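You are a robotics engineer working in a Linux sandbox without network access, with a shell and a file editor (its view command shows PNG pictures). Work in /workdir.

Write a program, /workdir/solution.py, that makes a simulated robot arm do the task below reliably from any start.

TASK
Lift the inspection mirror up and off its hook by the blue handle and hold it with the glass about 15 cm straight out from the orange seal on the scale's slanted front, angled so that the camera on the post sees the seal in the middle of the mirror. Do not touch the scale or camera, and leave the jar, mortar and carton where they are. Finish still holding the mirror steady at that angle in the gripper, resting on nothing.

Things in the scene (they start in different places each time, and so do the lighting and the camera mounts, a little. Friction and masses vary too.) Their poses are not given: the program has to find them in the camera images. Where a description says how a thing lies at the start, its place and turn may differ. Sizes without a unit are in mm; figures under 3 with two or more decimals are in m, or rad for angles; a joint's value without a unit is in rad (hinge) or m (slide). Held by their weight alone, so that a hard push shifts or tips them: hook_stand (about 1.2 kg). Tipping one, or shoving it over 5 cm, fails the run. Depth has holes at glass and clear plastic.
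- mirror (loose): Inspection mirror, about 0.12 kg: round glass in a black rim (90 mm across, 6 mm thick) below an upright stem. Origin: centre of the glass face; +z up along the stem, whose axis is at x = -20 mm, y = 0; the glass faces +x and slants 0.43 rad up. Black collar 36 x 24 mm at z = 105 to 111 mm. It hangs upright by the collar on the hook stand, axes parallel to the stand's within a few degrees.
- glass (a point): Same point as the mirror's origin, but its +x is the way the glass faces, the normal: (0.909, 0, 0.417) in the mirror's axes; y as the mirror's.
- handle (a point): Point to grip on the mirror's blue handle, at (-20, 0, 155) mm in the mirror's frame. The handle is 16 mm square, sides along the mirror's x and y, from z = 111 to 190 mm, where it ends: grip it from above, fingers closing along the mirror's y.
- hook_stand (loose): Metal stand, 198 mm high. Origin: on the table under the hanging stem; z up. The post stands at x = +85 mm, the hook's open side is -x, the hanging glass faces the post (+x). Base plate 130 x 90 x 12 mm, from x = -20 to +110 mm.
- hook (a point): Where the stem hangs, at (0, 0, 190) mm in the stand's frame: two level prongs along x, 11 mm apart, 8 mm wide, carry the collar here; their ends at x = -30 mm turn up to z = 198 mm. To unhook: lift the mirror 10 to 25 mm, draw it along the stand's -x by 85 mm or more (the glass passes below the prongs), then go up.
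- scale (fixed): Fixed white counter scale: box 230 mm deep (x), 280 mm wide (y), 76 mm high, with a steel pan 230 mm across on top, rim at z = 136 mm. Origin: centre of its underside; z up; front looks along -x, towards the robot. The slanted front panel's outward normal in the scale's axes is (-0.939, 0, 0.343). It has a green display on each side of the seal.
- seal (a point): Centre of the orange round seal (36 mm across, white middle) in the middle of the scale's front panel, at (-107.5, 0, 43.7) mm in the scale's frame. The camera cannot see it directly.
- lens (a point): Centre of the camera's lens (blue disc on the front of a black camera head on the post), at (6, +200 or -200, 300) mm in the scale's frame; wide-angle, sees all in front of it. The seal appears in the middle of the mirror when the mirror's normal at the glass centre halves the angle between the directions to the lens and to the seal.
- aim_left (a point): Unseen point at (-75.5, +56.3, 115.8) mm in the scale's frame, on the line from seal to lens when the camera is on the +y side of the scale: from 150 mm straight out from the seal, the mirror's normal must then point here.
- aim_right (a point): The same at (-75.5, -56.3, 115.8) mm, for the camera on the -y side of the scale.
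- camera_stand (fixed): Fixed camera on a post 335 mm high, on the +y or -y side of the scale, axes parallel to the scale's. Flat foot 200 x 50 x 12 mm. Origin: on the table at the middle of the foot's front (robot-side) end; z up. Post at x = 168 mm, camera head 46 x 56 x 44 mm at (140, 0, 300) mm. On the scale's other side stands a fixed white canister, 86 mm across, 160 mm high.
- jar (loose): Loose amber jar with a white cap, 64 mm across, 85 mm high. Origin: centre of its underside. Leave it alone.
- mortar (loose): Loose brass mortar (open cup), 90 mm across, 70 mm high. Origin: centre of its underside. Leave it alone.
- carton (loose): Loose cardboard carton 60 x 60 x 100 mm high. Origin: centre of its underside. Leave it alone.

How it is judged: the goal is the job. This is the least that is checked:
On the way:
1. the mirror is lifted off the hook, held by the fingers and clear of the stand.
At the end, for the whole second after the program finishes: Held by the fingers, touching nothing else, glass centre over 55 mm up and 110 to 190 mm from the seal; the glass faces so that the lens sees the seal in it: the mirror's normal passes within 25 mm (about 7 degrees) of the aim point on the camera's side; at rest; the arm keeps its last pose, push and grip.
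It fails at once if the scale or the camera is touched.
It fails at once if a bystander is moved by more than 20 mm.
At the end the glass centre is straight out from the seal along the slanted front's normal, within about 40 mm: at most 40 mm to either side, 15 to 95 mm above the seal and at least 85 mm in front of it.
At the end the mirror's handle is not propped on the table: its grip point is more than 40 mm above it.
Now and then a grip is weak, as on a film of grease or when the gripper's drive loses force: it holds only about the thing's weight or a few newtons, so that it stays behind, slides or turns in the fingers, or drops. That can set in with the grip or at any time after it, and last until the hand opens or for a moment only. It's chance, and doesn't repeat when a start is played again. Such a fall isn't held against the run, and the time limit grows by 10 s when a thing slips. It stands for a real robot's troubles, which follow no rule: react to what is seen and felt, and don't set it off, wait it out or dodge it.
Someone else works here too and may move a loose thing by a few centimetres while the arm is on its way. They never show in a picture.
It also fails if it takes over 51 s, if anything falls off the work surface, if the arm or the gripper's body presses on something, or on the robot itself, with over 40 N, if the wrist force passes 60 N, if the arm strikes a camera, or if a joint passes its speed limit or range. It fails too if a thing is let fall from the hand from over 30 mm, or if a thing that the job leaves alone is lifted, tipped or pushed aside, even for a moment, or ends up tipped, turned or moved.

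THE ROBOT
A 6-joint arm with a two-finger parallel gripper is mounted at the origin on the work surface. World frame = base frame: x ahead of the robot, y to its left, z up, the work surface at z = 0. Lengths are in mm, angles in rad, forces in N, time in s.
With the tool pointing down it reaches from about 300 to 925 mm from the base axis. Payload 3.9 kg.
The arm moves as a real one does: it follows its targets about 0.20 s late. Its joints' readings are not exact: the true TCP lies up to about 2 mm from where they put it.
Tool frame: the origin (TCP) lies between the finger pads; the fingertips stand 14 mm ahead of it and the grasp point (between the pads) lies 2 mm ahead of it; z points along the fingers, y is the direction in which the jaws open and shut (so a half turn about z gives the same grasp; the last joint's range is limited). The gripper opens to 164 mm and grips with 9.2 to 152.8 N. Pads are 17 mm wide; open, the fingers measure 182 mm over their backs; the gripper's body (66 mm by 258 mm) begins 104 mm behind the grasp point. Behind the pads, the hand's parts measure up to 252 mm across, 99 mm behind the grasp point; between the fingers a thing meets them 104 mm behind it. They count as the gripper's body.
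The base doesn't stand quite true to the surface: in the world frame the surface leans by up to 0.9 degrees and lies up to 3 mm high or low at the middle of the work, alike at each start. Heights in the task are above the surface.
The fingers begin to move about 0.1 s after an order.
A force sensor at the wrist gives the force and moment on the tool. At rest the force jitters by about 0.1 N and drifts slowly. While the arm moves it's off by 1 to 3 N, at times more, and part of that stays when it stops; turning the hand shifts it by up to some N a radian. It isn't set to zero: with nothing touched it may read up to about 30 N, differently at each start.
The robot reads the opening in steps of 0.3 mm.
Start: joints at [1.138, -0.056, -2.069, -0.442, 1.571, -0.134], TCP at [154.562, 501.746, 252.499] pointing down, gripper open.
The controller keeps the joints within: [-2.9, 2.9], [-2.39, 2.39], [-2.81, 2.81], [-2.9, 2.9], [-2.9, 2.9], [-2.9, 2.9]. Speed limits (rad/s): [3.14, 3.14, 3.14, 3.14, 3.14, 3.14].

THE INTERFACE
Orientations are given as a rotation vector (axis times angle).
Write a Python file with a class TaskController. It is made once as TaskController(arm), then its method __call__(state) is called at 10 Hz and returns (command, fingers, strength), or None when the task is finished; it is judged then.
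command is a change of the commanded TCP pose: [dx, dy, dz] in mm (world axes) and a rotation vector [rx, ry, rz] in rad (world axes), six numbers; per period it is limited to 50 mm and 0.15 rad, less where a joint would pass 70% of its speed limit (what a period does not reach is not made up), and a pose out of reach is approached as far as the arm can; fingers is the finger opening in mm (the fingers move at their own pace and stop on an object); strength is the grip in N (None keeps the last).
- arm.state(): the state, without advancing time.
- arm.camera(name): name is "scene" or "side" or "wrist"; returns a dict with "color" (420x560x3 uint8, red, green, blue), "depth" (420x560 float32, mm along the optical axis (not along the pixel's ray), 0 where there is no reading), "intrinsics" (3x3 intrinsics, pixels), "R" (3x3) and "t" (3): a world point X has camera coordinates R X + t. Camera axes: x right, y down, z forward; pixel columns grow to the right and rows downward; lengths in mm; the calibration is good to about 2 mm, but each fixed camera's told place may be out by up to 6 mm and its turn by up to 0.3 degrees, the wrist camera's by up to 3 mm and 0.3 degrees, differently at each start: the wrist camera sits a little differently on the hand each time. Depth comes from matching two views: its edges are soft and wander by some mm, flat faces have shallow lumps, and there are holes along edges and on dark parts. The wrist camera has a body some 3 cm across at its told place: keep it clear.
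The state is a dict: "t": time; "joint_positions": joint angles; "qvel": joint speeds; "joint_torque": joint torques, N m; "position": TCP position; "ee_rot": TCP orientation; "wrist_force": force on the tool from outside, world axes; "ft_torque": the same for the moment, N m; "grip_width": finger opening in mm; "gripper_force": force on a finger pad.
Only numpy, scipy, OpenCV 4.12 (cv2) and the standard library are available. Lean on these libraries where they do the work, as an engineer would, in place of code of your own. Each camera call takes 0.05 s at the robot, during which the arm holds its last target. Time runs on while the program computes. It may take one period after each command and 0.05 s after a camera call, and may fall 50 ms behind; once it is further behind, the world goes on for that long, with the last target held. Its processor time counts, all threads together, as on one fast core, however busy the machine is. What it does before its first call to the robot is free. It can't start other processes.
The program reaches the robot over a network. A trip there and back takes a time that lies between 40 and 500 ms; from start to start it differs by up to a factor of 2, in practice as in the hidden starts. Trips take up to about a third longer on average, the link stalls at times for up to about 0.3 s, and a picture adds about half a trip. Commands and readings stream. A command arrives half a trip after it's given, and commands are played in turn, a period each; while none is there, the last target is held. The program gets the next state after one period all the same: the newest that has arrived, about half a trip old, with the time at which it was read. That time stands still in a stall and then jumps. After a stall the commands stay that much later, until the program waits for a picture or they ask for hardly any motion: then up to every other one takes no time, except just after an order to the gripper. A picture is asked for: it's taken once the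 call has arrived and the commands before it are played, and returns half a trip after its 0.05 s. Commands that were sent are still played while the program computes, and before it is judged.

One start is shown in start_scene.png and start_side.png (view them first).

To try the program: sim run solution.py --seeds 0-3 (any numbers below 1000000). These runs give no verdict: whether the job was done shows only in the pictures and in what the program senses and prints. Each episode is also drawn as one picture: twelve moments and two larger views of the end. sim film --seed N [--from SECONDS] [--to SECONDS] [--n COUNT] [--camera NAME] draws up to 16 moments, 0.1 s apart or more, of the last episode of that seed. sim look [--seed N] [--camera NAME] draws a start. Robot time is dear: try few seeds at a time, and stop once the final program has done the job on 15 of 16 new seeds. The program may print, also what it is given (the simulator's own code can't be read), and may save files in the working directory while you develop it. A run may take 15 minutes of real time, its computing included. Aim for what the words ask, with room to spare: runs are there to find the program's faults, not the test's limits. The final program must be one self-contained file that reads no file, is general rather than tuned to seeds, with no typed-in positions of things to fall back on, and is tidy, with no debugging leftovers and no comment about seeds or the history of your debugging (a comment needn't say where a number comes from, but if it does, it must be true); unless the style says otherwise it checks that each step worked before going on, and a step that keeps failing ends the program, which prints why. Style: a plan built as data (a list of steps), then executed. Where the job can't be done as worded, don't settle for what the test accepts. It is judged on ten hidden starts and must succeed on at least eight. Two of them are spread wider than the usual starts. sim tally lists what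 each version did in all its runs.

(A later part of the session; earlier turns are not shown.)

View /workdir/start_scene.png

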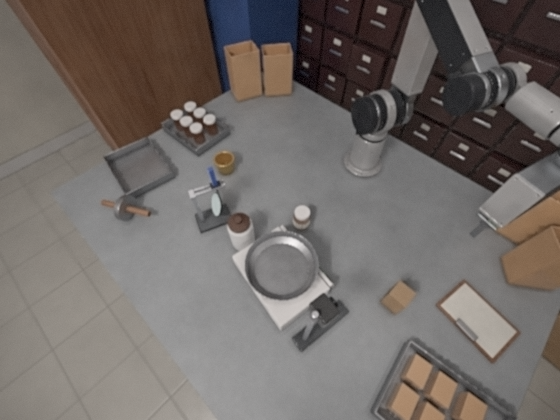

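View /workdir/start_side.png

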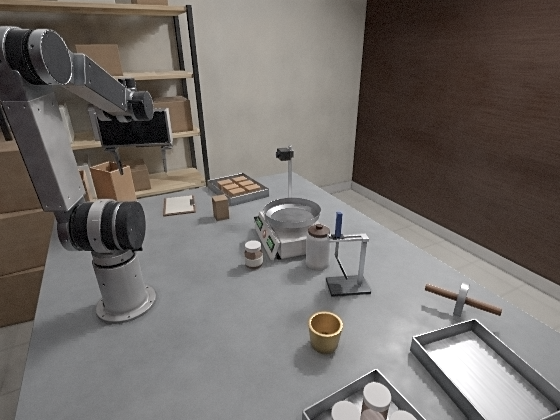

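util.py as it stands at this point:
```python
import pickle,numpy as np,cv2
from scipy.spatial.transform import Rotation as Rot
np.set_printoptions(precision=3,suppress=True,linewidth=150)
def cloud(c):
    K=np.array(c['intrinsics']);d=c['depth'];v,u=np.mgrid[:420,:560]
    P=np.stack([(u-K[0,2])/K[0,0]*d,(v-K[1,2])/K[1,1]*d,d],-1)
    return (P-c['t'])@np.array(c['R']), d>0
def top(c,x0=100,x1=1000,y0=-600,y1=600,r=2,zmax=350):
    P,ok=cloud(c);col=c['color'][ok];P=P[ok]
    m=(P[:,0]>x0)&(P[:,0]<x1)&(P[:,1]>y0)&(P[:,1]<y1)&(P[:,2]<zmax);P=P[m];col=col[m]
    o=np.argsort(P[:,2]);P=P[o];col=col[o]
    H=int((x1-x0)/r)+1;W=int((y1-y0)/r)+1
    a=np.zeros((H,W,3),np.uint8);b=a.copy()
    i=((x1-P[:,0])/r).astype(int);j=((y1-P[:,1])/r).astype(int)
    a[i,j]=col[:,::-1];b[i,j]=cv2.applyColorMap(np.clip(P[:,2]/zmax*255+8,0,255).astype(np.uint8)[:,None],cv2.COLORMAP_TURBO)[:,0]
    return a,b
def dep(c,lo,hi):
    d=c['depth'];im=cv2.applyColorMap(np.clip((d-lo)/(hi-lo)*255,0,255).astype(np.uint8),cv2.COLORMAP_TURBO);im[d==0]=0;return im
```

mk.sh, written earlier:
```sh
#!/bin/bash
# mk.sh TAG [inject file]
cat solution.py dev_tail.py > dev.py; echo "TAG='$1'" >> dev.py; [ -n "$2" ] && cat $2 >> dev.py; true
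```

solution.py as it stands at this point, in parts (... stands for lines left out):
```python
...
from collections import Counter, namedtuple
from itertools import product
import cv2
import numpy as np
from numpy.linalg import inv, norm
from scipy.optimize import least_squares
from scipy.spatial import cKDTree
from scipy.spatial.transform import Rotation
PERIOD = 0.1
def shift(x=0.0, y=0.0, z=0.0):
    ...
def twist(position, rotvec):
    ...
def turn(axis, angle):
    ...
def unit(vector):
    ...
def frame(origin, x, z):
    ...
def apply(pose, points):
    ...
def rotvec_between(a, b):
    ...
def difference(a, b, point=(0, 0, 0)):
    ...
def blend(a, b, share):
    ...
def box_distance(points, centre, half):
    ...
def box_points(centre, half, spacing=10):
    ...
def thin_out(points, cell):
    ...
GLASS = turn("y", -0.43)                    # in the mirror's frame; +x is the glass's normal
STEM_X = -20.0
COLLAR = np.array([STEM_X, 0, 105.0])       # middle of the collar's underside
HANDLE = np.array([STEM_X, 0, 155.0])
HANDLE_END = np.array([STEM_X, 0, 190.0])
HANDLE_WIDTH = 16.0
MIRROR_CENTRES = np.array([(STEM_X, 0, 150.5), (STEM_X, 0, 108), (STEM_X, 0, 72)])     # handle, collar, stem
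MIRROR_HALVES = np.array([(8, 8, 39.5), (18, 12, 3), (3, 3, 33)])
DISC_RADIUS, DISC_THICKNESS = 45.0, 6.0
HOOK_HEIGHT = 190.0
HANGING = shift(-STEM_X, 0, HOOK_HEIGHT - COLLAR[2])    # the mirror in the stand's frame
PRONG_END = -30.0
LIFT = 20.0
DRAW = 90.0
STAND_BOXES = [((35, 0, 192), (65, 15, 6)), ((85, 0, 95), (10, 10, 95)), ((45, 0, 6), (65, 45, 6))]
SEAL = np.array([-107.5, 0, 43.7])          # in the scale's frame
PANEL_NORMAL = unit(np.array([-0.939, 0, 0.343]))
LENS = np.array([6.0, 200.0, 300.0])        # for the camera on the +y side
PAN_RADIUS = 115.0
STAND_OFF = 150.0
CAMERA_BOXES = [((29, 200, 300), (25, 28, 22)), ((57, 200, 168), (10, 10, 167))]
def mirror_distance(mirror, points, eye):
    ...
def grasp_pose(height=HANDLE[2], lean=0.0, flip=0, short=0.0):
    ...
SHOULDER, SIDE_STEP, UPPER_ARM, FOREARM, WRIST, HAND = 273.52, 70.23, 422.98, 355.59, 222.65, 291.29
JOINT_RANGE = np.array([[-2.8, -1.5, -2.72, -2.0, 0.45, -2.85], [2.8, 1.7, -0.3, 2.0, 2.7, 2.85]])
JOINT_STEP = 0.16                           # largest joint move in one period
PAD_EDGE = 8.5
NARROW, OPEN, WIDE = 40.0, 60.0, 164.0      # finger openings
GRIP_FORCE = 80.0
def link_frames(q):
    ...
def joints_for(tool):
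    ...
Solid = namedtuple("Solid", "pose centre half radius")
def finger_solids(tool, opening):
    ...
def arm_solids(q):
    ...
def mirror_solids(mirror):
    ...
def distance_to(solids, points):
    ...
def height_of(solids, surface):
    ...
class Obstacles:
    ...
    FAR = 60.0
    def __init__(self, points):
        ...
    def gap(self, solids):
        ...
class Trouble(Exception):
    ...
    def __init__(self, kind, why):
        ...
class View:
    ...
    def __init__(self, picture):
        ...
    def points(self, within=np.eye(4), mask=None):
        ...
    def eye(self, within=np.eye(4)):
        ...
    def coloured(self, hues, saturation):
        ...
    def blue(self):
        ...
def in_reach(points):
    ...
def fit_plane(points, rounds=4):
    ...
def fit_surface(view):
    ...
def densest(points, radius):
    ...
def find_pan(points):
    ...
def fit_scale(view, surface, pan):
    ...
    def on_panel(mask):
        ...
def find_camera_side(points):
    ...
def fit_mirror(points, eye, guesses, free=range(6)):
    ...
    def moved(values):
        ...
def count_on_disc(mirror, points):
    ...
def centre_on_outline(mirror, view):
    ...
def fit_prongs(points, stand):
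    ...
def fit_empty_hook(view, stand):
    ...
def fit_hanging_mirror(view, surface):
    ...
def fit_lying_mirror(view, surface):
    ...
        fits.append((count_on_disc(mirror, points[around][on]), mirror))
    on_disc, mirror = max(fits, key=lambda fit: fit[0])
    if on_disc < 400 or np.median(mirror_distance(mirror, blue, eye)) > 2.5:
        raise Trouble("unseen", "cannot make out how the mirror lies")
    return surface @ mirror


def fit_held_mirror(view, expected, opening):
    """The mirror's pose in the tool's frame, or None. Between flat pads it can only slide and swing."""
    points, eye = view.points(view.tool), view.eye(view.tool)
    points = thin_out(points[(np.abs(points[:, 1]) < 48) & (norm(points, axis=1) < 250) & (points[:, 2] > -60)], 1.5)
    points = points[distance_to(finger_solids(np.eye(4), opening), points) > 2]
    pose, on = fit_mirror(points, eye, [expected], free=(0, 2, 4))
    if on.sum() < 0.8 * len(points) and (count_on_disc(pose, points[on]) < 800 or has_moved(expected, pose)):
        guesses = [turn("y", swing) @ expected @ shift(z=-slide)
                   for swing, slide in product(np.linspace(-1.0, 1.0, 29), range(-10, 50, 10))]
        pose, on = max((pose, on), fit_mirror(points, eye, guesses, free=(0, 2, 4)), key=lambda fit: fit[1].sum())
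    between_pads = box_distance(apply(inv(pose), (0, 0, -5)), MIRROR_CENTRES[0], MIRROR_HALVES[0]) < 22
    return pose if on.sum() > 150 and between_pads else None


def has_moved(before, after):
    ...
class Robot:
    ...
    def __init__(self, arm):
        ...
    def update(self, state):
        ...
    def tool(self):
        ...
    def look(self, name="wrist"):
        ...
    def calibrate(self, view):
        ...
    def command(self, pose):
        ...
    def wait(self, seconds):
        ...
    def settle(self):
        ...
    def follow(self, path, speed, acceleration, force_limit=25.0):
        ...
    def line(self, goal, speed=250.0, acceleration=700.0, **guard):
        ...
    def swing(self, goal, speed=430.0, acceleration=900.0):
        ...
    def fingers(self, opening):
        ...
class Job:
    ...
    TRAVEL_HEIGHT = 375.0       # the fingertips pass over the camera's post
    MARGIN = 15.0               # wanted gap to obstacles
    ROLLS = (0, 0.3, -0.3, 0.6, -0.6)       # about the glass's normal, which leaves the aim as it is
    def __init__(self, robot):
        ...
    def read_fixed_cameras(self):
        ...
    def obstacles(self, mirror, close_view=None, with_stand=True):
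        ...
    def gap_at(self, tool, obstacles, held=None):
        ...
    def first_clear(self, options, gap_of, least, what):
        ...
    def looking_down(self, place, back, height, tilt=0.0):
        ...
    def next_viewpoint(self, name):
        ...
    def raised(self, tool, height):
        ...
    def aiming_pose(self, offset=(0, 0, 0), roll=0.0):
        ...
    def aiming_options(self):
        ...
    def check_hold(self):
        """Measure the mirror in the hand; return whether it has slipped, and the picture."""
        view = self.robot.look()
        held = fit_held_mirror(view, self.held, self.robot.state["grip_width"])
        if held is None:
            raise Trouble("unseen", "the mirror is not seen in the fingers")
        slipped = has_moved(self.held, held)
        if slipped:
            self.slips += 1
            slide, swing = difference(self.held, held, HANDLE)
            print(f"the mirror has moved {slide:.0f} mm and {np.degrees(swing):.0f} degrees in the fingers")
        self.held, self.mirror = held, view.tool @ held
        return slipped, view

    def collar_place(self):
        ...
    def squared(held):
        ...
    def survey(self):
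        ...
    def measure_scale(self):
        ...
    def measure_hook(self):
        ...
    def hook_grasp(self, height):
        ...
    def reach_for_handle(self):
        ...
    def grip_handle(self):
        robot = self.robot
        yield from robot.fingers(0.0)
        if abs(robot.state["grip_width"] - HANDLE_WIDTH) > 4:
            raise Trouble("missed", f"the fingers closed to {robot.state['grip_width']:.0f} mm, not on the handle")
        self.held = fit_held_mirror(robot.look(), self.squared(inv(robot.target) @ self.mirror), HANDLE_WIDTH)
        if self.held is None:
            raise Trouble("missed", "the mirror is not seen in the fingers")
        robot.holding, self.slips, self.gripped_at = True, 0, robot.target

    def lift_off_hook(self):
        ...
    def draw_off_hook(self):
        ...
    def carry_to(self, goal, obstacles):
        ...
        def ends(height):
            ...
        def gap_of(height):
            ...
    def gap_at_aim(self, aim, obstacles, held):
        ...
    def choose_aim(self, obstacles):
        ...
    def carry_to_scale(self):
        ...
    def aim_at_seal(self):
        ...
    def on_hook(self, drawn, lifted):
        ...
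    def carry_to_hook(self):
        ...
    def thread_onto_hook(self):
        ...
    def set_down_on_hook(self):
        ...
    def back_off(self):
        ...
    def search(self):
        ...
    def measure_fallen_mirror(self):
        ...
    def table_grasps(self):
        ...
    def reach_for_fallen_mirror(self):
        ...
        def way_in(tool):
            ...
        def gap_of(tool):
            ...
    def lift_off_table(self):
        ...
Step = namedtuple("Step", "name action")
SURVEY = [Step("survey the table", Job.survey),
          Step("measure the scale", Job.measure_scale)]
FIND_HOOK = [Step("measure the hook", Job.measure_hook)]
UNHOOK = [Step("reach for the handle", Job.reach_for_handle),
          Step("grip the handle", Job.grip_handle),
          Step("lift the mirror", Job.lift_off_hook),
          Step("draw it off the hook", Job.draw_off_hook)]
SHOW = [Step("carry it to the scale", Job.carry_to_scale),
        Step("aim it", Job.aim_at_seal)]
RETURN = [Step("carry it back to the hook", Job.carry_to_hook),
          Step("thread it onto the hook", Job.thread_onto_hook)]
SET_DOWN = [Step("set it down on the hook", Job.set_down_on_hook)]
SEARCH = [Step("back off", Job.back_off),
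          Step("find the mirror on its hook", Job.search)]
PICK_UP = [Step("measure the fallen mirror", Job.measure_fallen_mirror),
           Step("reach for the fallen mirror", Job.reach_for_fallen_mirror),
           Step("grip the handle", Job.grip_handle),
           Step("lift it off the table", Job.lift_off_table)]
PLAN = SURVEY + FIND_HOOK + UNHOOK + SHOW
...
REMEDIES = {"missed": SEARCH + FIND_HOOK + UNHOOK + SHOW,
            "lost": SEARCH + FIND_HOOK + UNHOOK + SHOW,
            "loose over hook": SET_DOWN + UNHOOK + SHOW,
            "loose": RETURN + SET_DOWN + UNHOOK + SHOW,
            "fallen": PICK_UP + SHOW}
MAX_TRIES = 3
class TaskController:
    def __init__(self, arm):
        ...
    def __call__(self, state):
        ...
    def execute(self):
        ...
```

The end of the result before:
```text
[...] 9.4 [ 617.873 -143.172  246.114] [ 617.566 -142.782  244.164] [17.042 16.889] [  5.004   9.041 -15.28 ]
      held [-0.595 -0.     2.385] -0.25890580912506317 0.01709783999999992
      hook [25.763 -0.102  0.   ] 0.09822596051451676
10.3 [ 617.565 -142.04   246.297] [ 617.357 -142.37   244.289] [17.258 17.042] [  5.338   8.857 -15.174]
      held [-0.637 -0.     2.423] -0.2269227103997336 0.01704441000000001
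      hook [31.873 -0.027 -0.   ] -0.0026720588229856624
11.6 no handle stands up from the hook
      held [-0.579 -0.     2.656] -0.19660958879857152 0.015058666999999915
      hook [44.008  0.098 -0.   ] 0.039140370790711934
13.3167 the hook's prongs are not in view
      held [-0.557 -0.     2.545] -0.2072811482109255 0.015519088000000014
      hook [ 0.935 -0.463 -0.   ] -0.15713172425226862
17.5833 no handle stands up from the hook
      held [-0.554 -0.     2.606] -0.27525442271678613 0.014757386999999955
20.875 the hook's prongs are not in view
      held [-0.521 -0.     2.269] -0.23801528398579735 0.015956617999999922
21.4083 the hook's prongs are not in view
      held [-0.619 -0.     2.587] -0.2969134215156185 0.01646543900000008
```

```bash
cd /workdir; python3 - <<'E'
s=open('solution.py').read()
def rep(a,b,n=1):
    global s
    assert s.count(a)==n,(s.count(a),a)
    s=s.replace(a,b)
rep("def fit_held_mirror(view, expected, opening):","def fit_held_mirror(view, surface, expected):")
rep("""    points = points[distance_to(finger_solids(np.eye(4), opening), points) > 2]
""","""    points = points[distance_to(finger_solids(np.eye(4), HANDLE_WIDTH), points) > 2]
    points = points[apply(inv(surface) @ view.tool, points)[:, 2] > 4]
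""")
rep("""fit_held_mirror(view, self.held, self.robot.state["grip_width"])""","fit_held_mirror(view, self.surface, self.held)")
rep("""fit_held_mirror(robot.look(), self.squared(inv(robot.target) @ self.mirror), HANDLE_WIDTH)""","fit_held_mirror(robot.look(), self.surface, self.squared(inv(robot.target) @ self.mirror))")
open('solution.py','w').write(s)
E
./mk.sh b; sim run dev.py --seeds 1-8 | grep -v '  s  [a-z]'
```

```text
seed 1: ran (20.12 s, 0.11 s of it while the program computed)
  peaks (forces smoothed over 0.04 s; joint_speed as a share of its limit): {'wrist_N': 2.43, 'joint_speed': 0.26}
  printed:
      0.0 s  survey the table
      1.1 s  measure the scale
      3.2 s  measure the hook
      5.7 s  reach for the handle
      8.3 s  grip the handle
      9.1 s  lift the mirror
         held [-0.7  0.   2.4] pitch -0.5 F 79.9890947341919 w 15.685999999999998 cpu 0.03
     10.5 s  draw it off the hook
         held [-0.7  0.   2.2] pitch -0.4 F 79.98902678489685 w 15.685999999999998 cpu 0.03
     12.2 s  carry it to the scale
     16.0 s  aim it
         held [-0.5  0.   2.5] pitch -0.4 F 79.98987436294556 w 15.685999999999998 cpu 0.03
         held [-0.6  0.   2.3] pitch -0.4 F 79.9892807006836 w 15.685999999999998 cpu 0.03
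         held [-0.6  0.   2.3] pitch -0.4 F 79.98923063278198 w 15.685999999999998 cpu 0.03
    holding the mirror 0.4 mm and 0.0 degrees from its aim
    /workdir/data/run_b_1419.pkl side -1 t 18.425
seed 2: ran (22.21 s, 0.19 s of it while the program computed)
  peaks (forces smoothed over 0.04 s; joint_speed as a share of its limit): {'wrist_N': 2.66, 'joint_speed': 0.37}
  printed:
      0.0 s  survey the table
      1.1 s  measure the scale
      3.6 s  measure the hook
      5.5 s  reach for the handle
      8.5 s  grip the handle
      9.3 s  lift the mirror
         held [-0.5  0.   2.3] pitch -0.2 F 79.99177694320679 w 15.685999999999998 cpu 0.03
     10.6 s  draw it off the hook
         held [-0.4  0.   2.5] pitch -0.1 F 79.99170541763306 w 15.685999999999998 cpu 0.03
     12.3 s  carry it to the scale
     16.6 s  aim it
         held [-0.3  0.   2.3] pitch -0.1 F 79.99238848686218 w 15.685999999999998 cpu 0.04
         held [-0.4  0.   2.4] pitch -0.2 F 79.99214172363281 w 15.685999999999998 cpu 0.02
         held [-0.4  0.   2.3] pitch -0.2 F 79.99213814735413 w 15.685999999999998 cpu 0.04
    holding the mirror 0.3 mm and 0.1 degrees from its aim
    /workdir/data/run_b_0353.pkl side -1 t 20.5417
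seed 3: ran (22.66 s, 0.21 s of it while the program computed)
  peaks (forces smoothed over 0.04 s; joint_speed as a share of its limit): {'wrist_N': 2.64, 'joint_speed': 0.33}
  printed:
      0.0 s  survey the table
      1.1 s  measure the scale
      3.5 s  measure the hook
      5.5 s  reach for the handle
      8.6 s  grip the handle
      9.5 s  lift the mirror
         held [-0.5  0.   2.5] pitch -0.2 F 79.95895743370056 w 15.685999999999998 cpu 0.02
     10.9 s  draw it off the hook
         held [-0.6  0.   2.8] pitch -0.3 F 79.95882511138916 w 15.685999999999998 cpu 0.03
     12.7 s  carry it to the scale
     17.1 s  aim it
         held [-0.6  0.   2.6] pitch -0.3 F 79.95891809463501 w 15.685999999999998 cpu 0.04
         held [-0.5  0.   2.8] pitch -0.3 F 79.95919704437256 w 15.685999999999998 cpu 0.02
         held [-0.5  0.   2.5] pitch -0.2 F 79.95993733406067 w 15.685999999999998 cpu 0.02
    holding the mirror 0.3 mm and 0.1 degrees from its aim
    /workdir/data/run_b_4345.pkl side -1 t 20.875
seed 4: ran (22.12 s, 0.16 s of it while the program computed)
  peaks (forces smoothed over 0.04 s; joint_speed as a share of its limit): {'wrist_N': 2.52, 'joint_speed': 0.3}
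  printed:
      0.0 s  survey the table
      1.1 s  measure the scale
      3.5 s  measure the hook
      5.8 s  reach for the handle
      8.4 s  grip the handle
      9.3 s  lift the mirror
         held [-0.7  0.   2.5] pitch -0.3 F 79.98462438583374 w 15.685999999999998 cpu 0.03
     10.5 s  draw it off the hook
         held [-0.5  0.   2.6] pitch -0.3 F 79.98410940170288 w 15.685999999999998 cpu 0.02
     12.2 s  carry it to the scale
     16.6 s  aim it
         held [-0.6  0.   2.5] pitch -0.4 F 79.98472809791565 w 15.685999999999998 cpu 0.03
         held [-0.5  0.   2.6] pitch -0.3 F 79.98445987701416 w 15.685999999999998 cpu 0.02
         held [-0.6  0.   2.7] pitch -0.4 F 79.98451352119446 w 15.685999999999998 cpu 0.02
    holding the mirror 0.2 mm and 0.0 degrees from its aim
    /workdir/data/run_b_0748.pkl side -1 t 20.3417
seed 5: ran (21.85 s, 0.1 s of it while the program computed)
  peaks (forces smoothed over 0.04 s; joint_speed as a share of its limit): {'wrist_N': 4.09, 'joint_speed': 0.26}
  printed:
      0.0 s  survey the table
      1.2 s  measure the scale
      3.5 s  measure the hook
      5.9 s  reach for the handle
      8.6 s  grip the handle
      9.4 s  lift the mirror
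         held [-0.8  0.   2.5] pitch -0.3 F 79.98483896255493 w 15.685999999999998 cpu 0.02
     10.6 s  draw it off the hook
         held [-0.8  0.   2.6] pitch -0.3 F 79.9844241142273 w 15.685999999999998 cpu 0.03
     12.4 s  carry it to the scale
     17.1 s  aim it
         held [-0.8  0.   2.7] pitch -0.4 F 79.98478531837463 w 15.685999999999998 cpu 0.03
         held [-0.8  0.   2.3] pitch -0.3 F 79.98486042022705 w 15.685999999999998 cpu 0.03
         held [-0.8  0.   2.6] pitch -0.3 F 79.98493909835815 w 15.685999999999998 cpu 0.03
    holding the mirror 0.3 mm and 0.0 degrees from its aim
    /workdir/data/run_b_2180.pkl side 1 t 20.1333
seed 6: ran (20.07 s, 0.15 s of it while the program computed)
  peaks (forces smoothed over 0.04 s; joint_speed as a share of its limit): {'wrist_N': 4.02, 'joint_speed': 0.27}
  printed:
      0.0 s  survey the table
      0.9 s  measure the scale
      3.6 s  measure the hook
      5.5 s  reach for the handle
      8.1 s  grip the handle
      8.9 s  lift the mirror
         held [-0.4  0.   2.3] pitch -0.3 F 79.97684240341187 w 15.685999999999998 cpu 0.03
     10.2 s  draw it off the hook
         held [-0.4  0.   2.2] pitch -0.3 F 79.97644186019897 w 15.685999999999998 cpu 0.03
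     12.1 s  carry it to the scale
     15.8 s  aim it
         held [-0.4  0.   2.2] pitch -0.4 F 79.97636675834656 w 15.685999999999998 cpu 0.03
         held [-0.3  0.   2.2] pitch -0.3 F 79.97624158859253 w 15.685999999999998 cpu 0.03
         held [-0.4  0.   2.4] pitch -0.4 F 79.97697114944458 w 15.685999999999998 cpu 0.03
    holding the mirror 0.2 mm and 0.0 degrees from its aim
    /workdir/data/run_b_4898.pkl side 1 t 18.4
seed 7: ran (23.67 s, 0.06 s of it while the program computed)
  peaks (forces smoothed over 0.04 s; joint_speed as a share of its limit): {'wrist_N': 2.25, 'joint_speed': 0.38}
  printed:
      0.0 s  survey the table
      1.0 s  measure the scale
      3.7 s  measure the hook
      5.8 s  reach for the handle
      9.4 s  grip the handle
     10.2 s  lift the mirror
         held [-0.5  0.   2.2] pitch -0.2 F 79.98079419136047 w 15.685999999999998 cpu 0.03
     11.7 s  draw it off the hook
         held [-0.5  0.   2.1] pitch -0.2 F 79.97991800308228 w 15.685999999999998 cpu 0.03
     13.5 s  carry it to the scale
     18.2 s  aim it
         held [-0.3  0.   2.2] pitch -0.2 F 79.98002171516418 w 15.685999999999998 cpu 0.03
         held [-0.4  0.   2. ] pitch -0.2 F 79.97992515563965 w 15.685999999999998 cpu 0.02
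         held [-0.4  0.   2.3] pitch -0.2 F 79.98026132583618 w 15.685999999999998 cpu 0.02
    holding the mirror 0.2 mm and 0.0 degrees from its aim
    /workdir/data/run_b_2574.pkl side -1 t 21.975
seed 8: ran (19.7 s, 0.15 s of it while the program computed)
  peaks (forces smoothed over 0.04 s; joint_speed as a share of its limit): {'wrist_N': 3.95, 'joint_speed': 0.29}
  printed:
      0.0 s  survey the table
      1.0 s  measure the scale
      3.6 s  measure the hook
      5.6 s  reach for the handle
      8.1 s  grip the handle
      8.9 s  lift the mirror
         held [-0.3  0.   2.6] pitch -0.3 F 79.99390840530396 w 15.685999999999998 cpu 0.03
     10.3 s  draw it off the hook
         held [-0.2  0.   2.5] pitch -0.2 F 79.99351859092712 w 15.685999999999998 cpu 0.03
     12.2 s  carry it to the scale
     15.5 s  aim it
         held [-0.2  0.   2.4] pitch -0.3 F 79.99324321746826 w 15.685999999999998 cpu 0.03
         held [-0.1  0.   2.4] pitch -0.3 F 79.99288558959961 w 15.685999999999998 cpu 0.03
         held [-0.3  0.   2.5] pitch -0.3 F 79.9933397769928 w 15.685999999999998 cpu 0.02
    holding the mirror 0.1 mm and 0.0 degrees from its aim
    /workdir/data/run_b_0156.pkl side 1 t 17.9583
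seed 1 drawn, picture: /workdir/pics/film_18_1.png
seed 2 drawn, picture: /workdir/pics/film_18_2.png
seed 3 drawn, picture: /workdir/pics/film_18_3.png
seed 4 drawn, picture: /workdir/pics/film_18_4.png
seed 5 drawn, picture: /workdir/pics/film_18_5.png
seed 6 drawn, picture: /workdir/pics/film_18_6.png
seed 7 drawn, picture: /workdir/pics/film_18_7.png
seed 8 drawn, picture: /workdir/pics/film_18_8.png
8 run
```

```bash
cd /workdir; cat > verify.py <<'E'
from util import *
import solution as S,sys
from numpy.linalg import inv,norm
for f in sys.argv[1:]:
  d=pickle.load(open(f,'rb'));j=d['job'];sc=j['scale']
  if j['held'] is None: print(f,'no hold');continue
  st=d['log'][-1][0];M=S.twist(st['position'],st['ee_rot'])@j['held']
  side=S.View(d['pics'][-2][2]);scene=S.View(d['pics'][2][2] if d['pics'][2][0]=='scene' else d['pics'][1][2]);side0=S.View(d['pics'][2][2])
  # scale as the fixed side camera sees it, in the frame found by the wrist camera
  g=side0.points(sc,side0.coloured((42,85),55));g=g[(abs(g[:,0]+107)<40)&(abs(g[:,1])<140)&(abs(g[:,2]-44)<35)]
  a,b=g[g[:,1]>0].mean(0),g[g[:,1]<0].mean(0)
  P=scene.points(sc);h=P[(abs(P[:,2]-318)<14)&(norm(P[:,:2]-[29,200*j['side']],axis=1)<50)].mean(0)
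  m=inv(sc)@M@S.GLASS;c,n=m[:3,3],m[:3,0];aim=np.array([-75.5,56.3*j['side'],115.8])
  bl=side.points(M,side.blue());bl=bl[norm(bl-S.HANDLE,axis=1)<70]
  D=side.points(M@S.GLASS);D=D[(norm(D[:,1:],axis=1)<40)&(abs(D[:,0])<25)]
  print(f[-10:-4],'glass-seal',(c-S.SEAL).round(0),'miss %.1f'%norm(np.cross(aim-c,n)),'| side cam: disp mid',((a+b)/2-S.SEAL).round(0),'yaw %.1f'%np.degrees((b-a)[0]/170),'head',h.round(0),'disc',len(D),D.mean(0).round(0) if len(D) else '')
E
python3 verify.py data/run_b* 2>&1 | grep -v Warn
```

View /workdir/pics/film_18_5.png

```text
b_0156 glass-seal [-141.    0.   51.] miss 0.2 | side cam: disp mid [-1. -7. -1.] yaw 0.9 head [ 47. 202. 314.] disc 127 [-13.  -9.  -0.]
b_0353 glass-seal [-141.    0.   52.] miss 0.4 | side cam: disp mid [ 3. -3.  8.] yaw 0.4 head [  40. -185.  312.] disc 1 [ -0. -29.  22.]
b_0748 glass-seal [-141.    0.   51.] miss 0.2 | side cam: disp mid [-1. -9.  7.] yaw -0.4 head [  42. -187.  320.] disc 13 [ -5. -24.  10.]
b_1419 glass-seal [-141.    0.   52.] miss 0.5 | side cam: disp mid [ 1. -5. -4.] yaw 0.7 head [  47. -193.  313.] disc 0 
b_2180 glass-seal [-141.    0.   52.] miss 0.3 | side cam: disp mid [ -2. -13.  10.] yaw -0.0 head [ 43. 202. 316.] disc 64 [-11. -11.  10.]
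b_2574 glass-seal [-141.    0.   52.] miss 0.2 | side cam: disp mid [-2. -9. 12.] yaw -0.1 head [  41. -189.  316.] disc 0 
b_4345 glass-seal [-141.    0.   52.] miss 0.2 | side cam: disp mid [ 2. -5. -4.] yaw -0.3 head [  48. -187.  316.] disc 0 
b_4898 glass-seal [-141.    0.   51.] miss 0.2 | side cam: disp mid [ 1. -4.  7.] yaw -0.5 head [ 44. 204. 319.] disc 79 [-5. -8.  4.]
```

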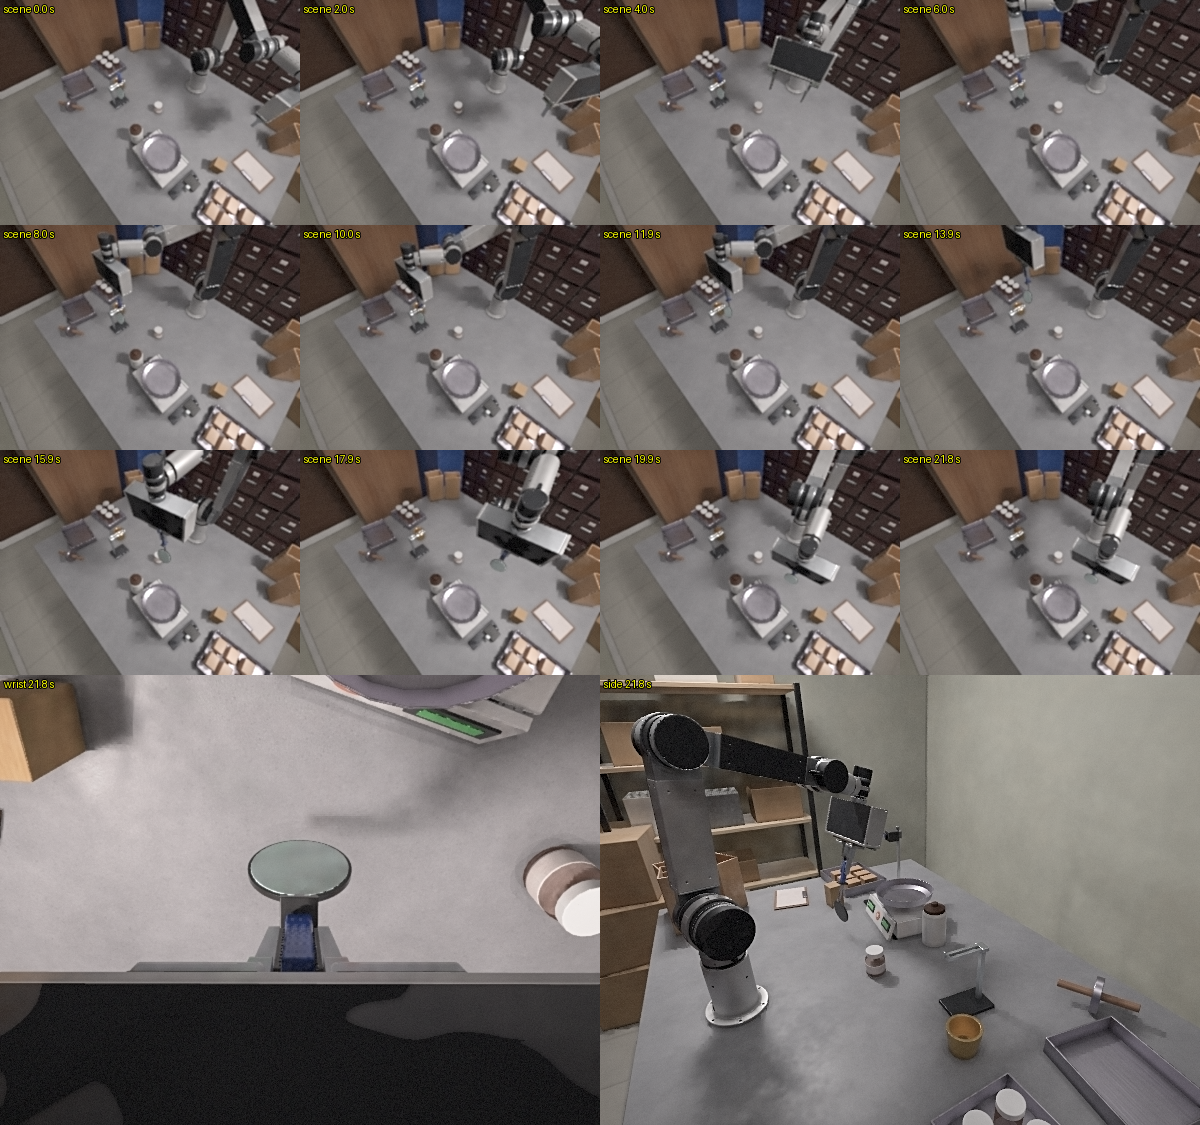

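```bash
cd /workdir; cat > inj_rehang.py <<'E'
_aim=Job.aim_at_seal
def _a(self):
    yield from _aim(self)
    if not getattr(self,'did',0):
        self.did=1; raise Trouble('loose','INJECTED')
for L in [PLAN]+list(REMEDIES.values()):
    L[:]=[Step(x.name,_a) if x.action is _aim else x for x in L]
_fe=fit_empty_hook
def fit_empty_hook(v,s):
    r=_fe(v,s); e=inv(s)@r; print('     hook moved',e[:3,3].round(1),np.degrees(e[1,0]).round(1)); return r
E
cat > inj_drop.py <<'E'
def inject(s,st,r):
    j=s.job
    if r is not None and j.gripped_at is not None:
        s.n+=1
        if N0<=s.n<N0+DUR: return r[0],WID,r[2]
    return r
E
./mk.sh c inj_rehang.py; sim run dev.py --seeds 9-10; ./mk.sh d inj_drop.py; echo "N0,DUR,WID=58,4,30" >> dev.py;  sim run dev.py --seeds 11-12
```

```text
seed 9: ran (44.42 s, 0.22 s of it while the program computed)
  peaks (forces smoothed over 0.04 s; joint_speed as a share of its limit): {'wrist_N': 4.11, 'joint_speed': 0.27}
  printed:
      0.0 s  survey the table
      1.0 s  measure the scale
      3.5 s  measure the hook
      5.5 s  reach for the handle
      8.0 s  grip the handle
      8.9 s  lift the mirror
         held [-1.3  0.   2.5] pitch -0.4 F 79.97605919837952 w 15.685999999999998 cpu 0.02
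     10.2 s  draw it off the hook
         held [-1.2  0.   2.7] pitch -0.4 F 79.97549772262573 w 15.685999999999998 cpu 0.02
     11.9 s  carry it to the scale
     15.5 s  aim it
         held [-1.2  0.   2.5] pitch -0.4 F 79.97640252113342 w 15.685999999999998 cpu 0.03
         held [-1.2  0.   2.5] pitch -0.5 F 79.97647047042847 w 15.685999999999998 cpu 0.02
         held [-1.   0.   2.6] pitch -0.4 F 79.97668147087097 w 15.685999999999998 cpu 0.03
    holding the mirror 0.2 mm and 0.0 degrees from its aim
    could not aim it: INJECTED
     17.9 s  carry it back to the hook
         held [-1.1  0.   2.6] pitch -0.3 F 79.97640609741211 w 15.685999999999998 cpu 0.02
     25.2 s  thread it onto the hook
         held [-1.1  0.   2.6] pitch -0.4 F 79.97580170631409 w 15.685999999999998 cpu 0.03
         hook moved [ 1.4 -0.6  0. ] 0.1
         held [-1.3  0.   2.5] pitch -0.4 F 79.9766492843628 w 15.685999999999998 cpu 0.02
         hook moved [ 0.1  0.2 -0. ] -0.3
         held [-1.2  0.   2.8] pitch -0.4 F 79.97681736946106 w 15.685999999999998 cpu 0.02
     28.5 s  set it down on the hook
         held [-1.2  0.   2.5] pitch -0.4 F 79.97659921646118 w 15.685999999999998 cpu 0.02
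     30.3 s  reach for the handle
     32.7 s  grip the handle
     33.5 s  lift the mirror
         held [-1.   0.   5.3] pitch 0.2 F 12.456660121679306 w 16.027 cpu 0.03
     34.9 s  draw it off the hook
         held [-0.9  0.   5.3] pitch 0.2 F 79.99971628189087 w 15.685999999999998 cpu 0.02
     36.7 s  carry it to the scale
     40.2 s  aim it
         held [-0.8  0.   5.5] pitch 0.1 F 80.00023484230042 w 15.685999999999998 cpu 0.02
         held [-0.9  0.   5.4] pitch 0.1 F 79.99980568885803 w 15.685999999999998 cpu 0.02
         held [-1.   0.   5.2] pitch 0.1 F 79.99967336654663 w 15.685999999999998 cpu 0.02
    holding the mirror 0.4 mm and 0.1 degrees from its aim
    /workdir/data/run_c_4833.pkl side 1 t 42.6167
seed 10: ran (47.74 s, 0.43 s of it while the program computed)
  peaks (forces smoothed over 0.04 s; joint_speed as a share of its limit): {'wrist_N': 2.97, 'joint_speed': 0.31}
  printed:
      0.0 s  survey the table
      0.9 s  measure the scale
      3.5 s  measure the hook
      5.8 s  reach for the handle
      8.4 s  grip the handle
      9.2 s  lift the mirror
         held [-0.6  0.   2.5] pitch -0.2 F 79.97065544128418 w 15.685999999999998 cpu 0.03
     10.4 s  draw it off the hook
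         held [-0.5  0.   2.4] pitch -0.2 F 24.17608290910721 w 16.027 cpu 0.03
     12.2 s  carry it to the scale
     16.4 s  aim it
    the mirror has moved 2 mm and 6 degrees in the fingers
         held [0.9 0.  3.7] pitch -6.2 F 23.960367143154144 w 16.027 cpu 0.02
    the mirror has moved 3 mm and 9 degrees in the fingers
         held [4. 0. 5.] pitch -15.4 F 23.960131108760834 w 15.685999999999998 cpu 0.02
    could not aim it: the mirror keeps slipping
     19.5 s  carry it back to the hook
         held [4.  0.  4.9] pitch -15.4 F 23.960192799568176 w 15.685999999999998 cpu 0.02
     26.6 s  thread it onto the hook
         held [3.9 0.  5. ] pitch -15.5 F 23.959853053092957 w 15.685999999999998 cpu 0.02
         hook moved [ 1.3 -0.8  0. ] 0.3
         held [3.9 0.  5. ] pitch -15.3 F 23.959659934043884 w 15.685999999999998 cpu 0.02
         hook moved [-0.   0.3  0. ] -0.2
         held [4.  0.  5.1] pitch -15.3 F 23.959842324256897 w 15.685999999999998 cpu 0.02
     29.9 s  set it down on the hook
         held [4.  0.  5.3] pitch -15.3 F 23.95996481180191 w 15.685999999999998 cpu 0.02
     31.8 s  reach for the handle
     34.3 s  grip the handle
     35.1 s  lift the mirror
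         held [-0.6  0.   2.3] pitch -0.3 F 79.972003698349 w 15.685999999999998 cpu 0.02
     36.5 s  draw it off the hook
         held [-0.5  0.   2.5] pitch -0.2 F 79.97134923934937 w 15.685999999999998 cpu 0.02
     38.2 s  carry it to the scale
     42.3 s  aim it
         held [-0.3  0.   2.5] pitch -0.3 F 79.97170329093933 w 15.685999999999998 cpu 0.02
         held [-0.4  0.   2.2] pitch -0.3 F 79.97219681739807 w 15.685999999999998 cpu 0.02
         held [-0.3  0.   2.5] pitch -0.3 F 79.97189283370972 w 15.685999999999998 cpu 0.02
    holding the mirror 0.3 mm and 0.1 degrees from its aim
    could not aim it: INJECTED
     45.9 s  carry it back to the hook
    could not carry it back to the hook: there is no room to carry the mirror
     45.9 s  carry it back to the hook
    could not carry it back to the hook: there is no room to carry the mirror
     45.9 s  carry it back to the hook
    could not carry it back to the hook: there is no room to carry the mirror
    giving up: this step has failed 3 times
    /workdir/data/run_c_3045.pkl side -1 t 45.9167
seed 9 drawn, picture: /workdir/pics/film_20_9.png
seed 10 drawn, picture: /workdir/pics/film_20_10.png
2 run
seed 11: ran (23.48 s, 0.36 s of it while the program computed)
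  peaks (forces smoothed over 0.04 s; joint_speed as a share of its limit): {'wrist_N': 3.61, 'joint_speed': 0.39}
  printed:
      0.0 s  survey the table
      1.1 s  measure the scale
      3.7 s  measure the hook
      5.6 s  reach for the handle
      8.4 s  grip the handle
      9.2 s  lift the mirror
         held [-0.5  0.   2.2] pitch -0.2 F 79.99820351600647 w 15.685999999999998 cpu 0.02
     10.6 s  draw it off the hook
         held [-0.6  0.   2.3] pitch -0.2 F 79.99902963638306 w 15.685999999999998 cpu 0.02
     12.3 s  carry it to the scale
     16.4 s  aim it
    the mirror has moved 13 mm and 0 degrees in the fingers
         held [  0.4   0.  -11.1] pitch -0.7 F 0.0 w 19.778 cpu 0.02
    could not aim it: the handle has left the fingers
     17.1 s  back off
     17.8 s  find the mirror on its hook
    could not find the mirror on its hook: it has fallen
     19.1 s  measure the fallen mirror
     21.1 s  reach for the fallen mirror
    could not reach for the fallen mirror: there is no room to pick the mirror up
     21.1 s  reach for the fallen mirror
    could not reach for the fallen mirror: there is no room to pick the mirror up
     21.1 s  reach for the fallen mirror
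    could not reach for the fallen mirror: there is no room to pick the mirror up
    giving up: this step has failed 3 times
    /workdir/data/run_d_7211.pkl side 1 t 21.1417
seed 12: ran (22.46 s, 0.17 s of it while the program computed)
  peaks (forces smoothed over 0.04 s; joint_speed as a share of its limit): {'wrist_N': 2.77, 'joint_speed': 0.28}
  printed:
      0.0 s  survey the table
      1.0 s  measure the scale
      3.7 s  measure the hook
      5.7 s  reach for the handle
      8.4 s  grip the handle
      9.2 s  lift the mirror
         held [-0.9  0.   2.4] pitch -0.5 F 24.280392229557037 w 16.027 cpu 0.02
     10.6 s  draw it off the hook
         held [-0.6  0.   2.4] pitch -0.4 F 24.280083775520325 w 16.027 cpu 0.02
     12.3 s  carry it to the scale
    could not carry it to the scale: the handle has left the fingers
     16.4 s  back off
     17.1 s  find the mirror on its hook
    could not find the mirror on its hook: it has fallen
     18.8 s  measure the fallen mirror
     20.3 s  reach for the fallen mirror
    could not reach for the fallen mirror: there is no room to pick the mirror up
     20.3 s  reach for the fallen mirror
    could not reach for the fallen mirror: there is no room to pick the mirror up
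     20.3 s  reach for the fallen mirror
    could not reach for the fallen mirror: there is no room to pick the mirror up
    giving up: this step has failed 3 times
    /workdir/data/run_d_3643.pkl side -1 t 20.3167
seed 11 drawn, picture: /workdir/pics/film_22_11.png
seed 12 drawn, picture: /workdir/pics/film_22_12.png
2 run
```

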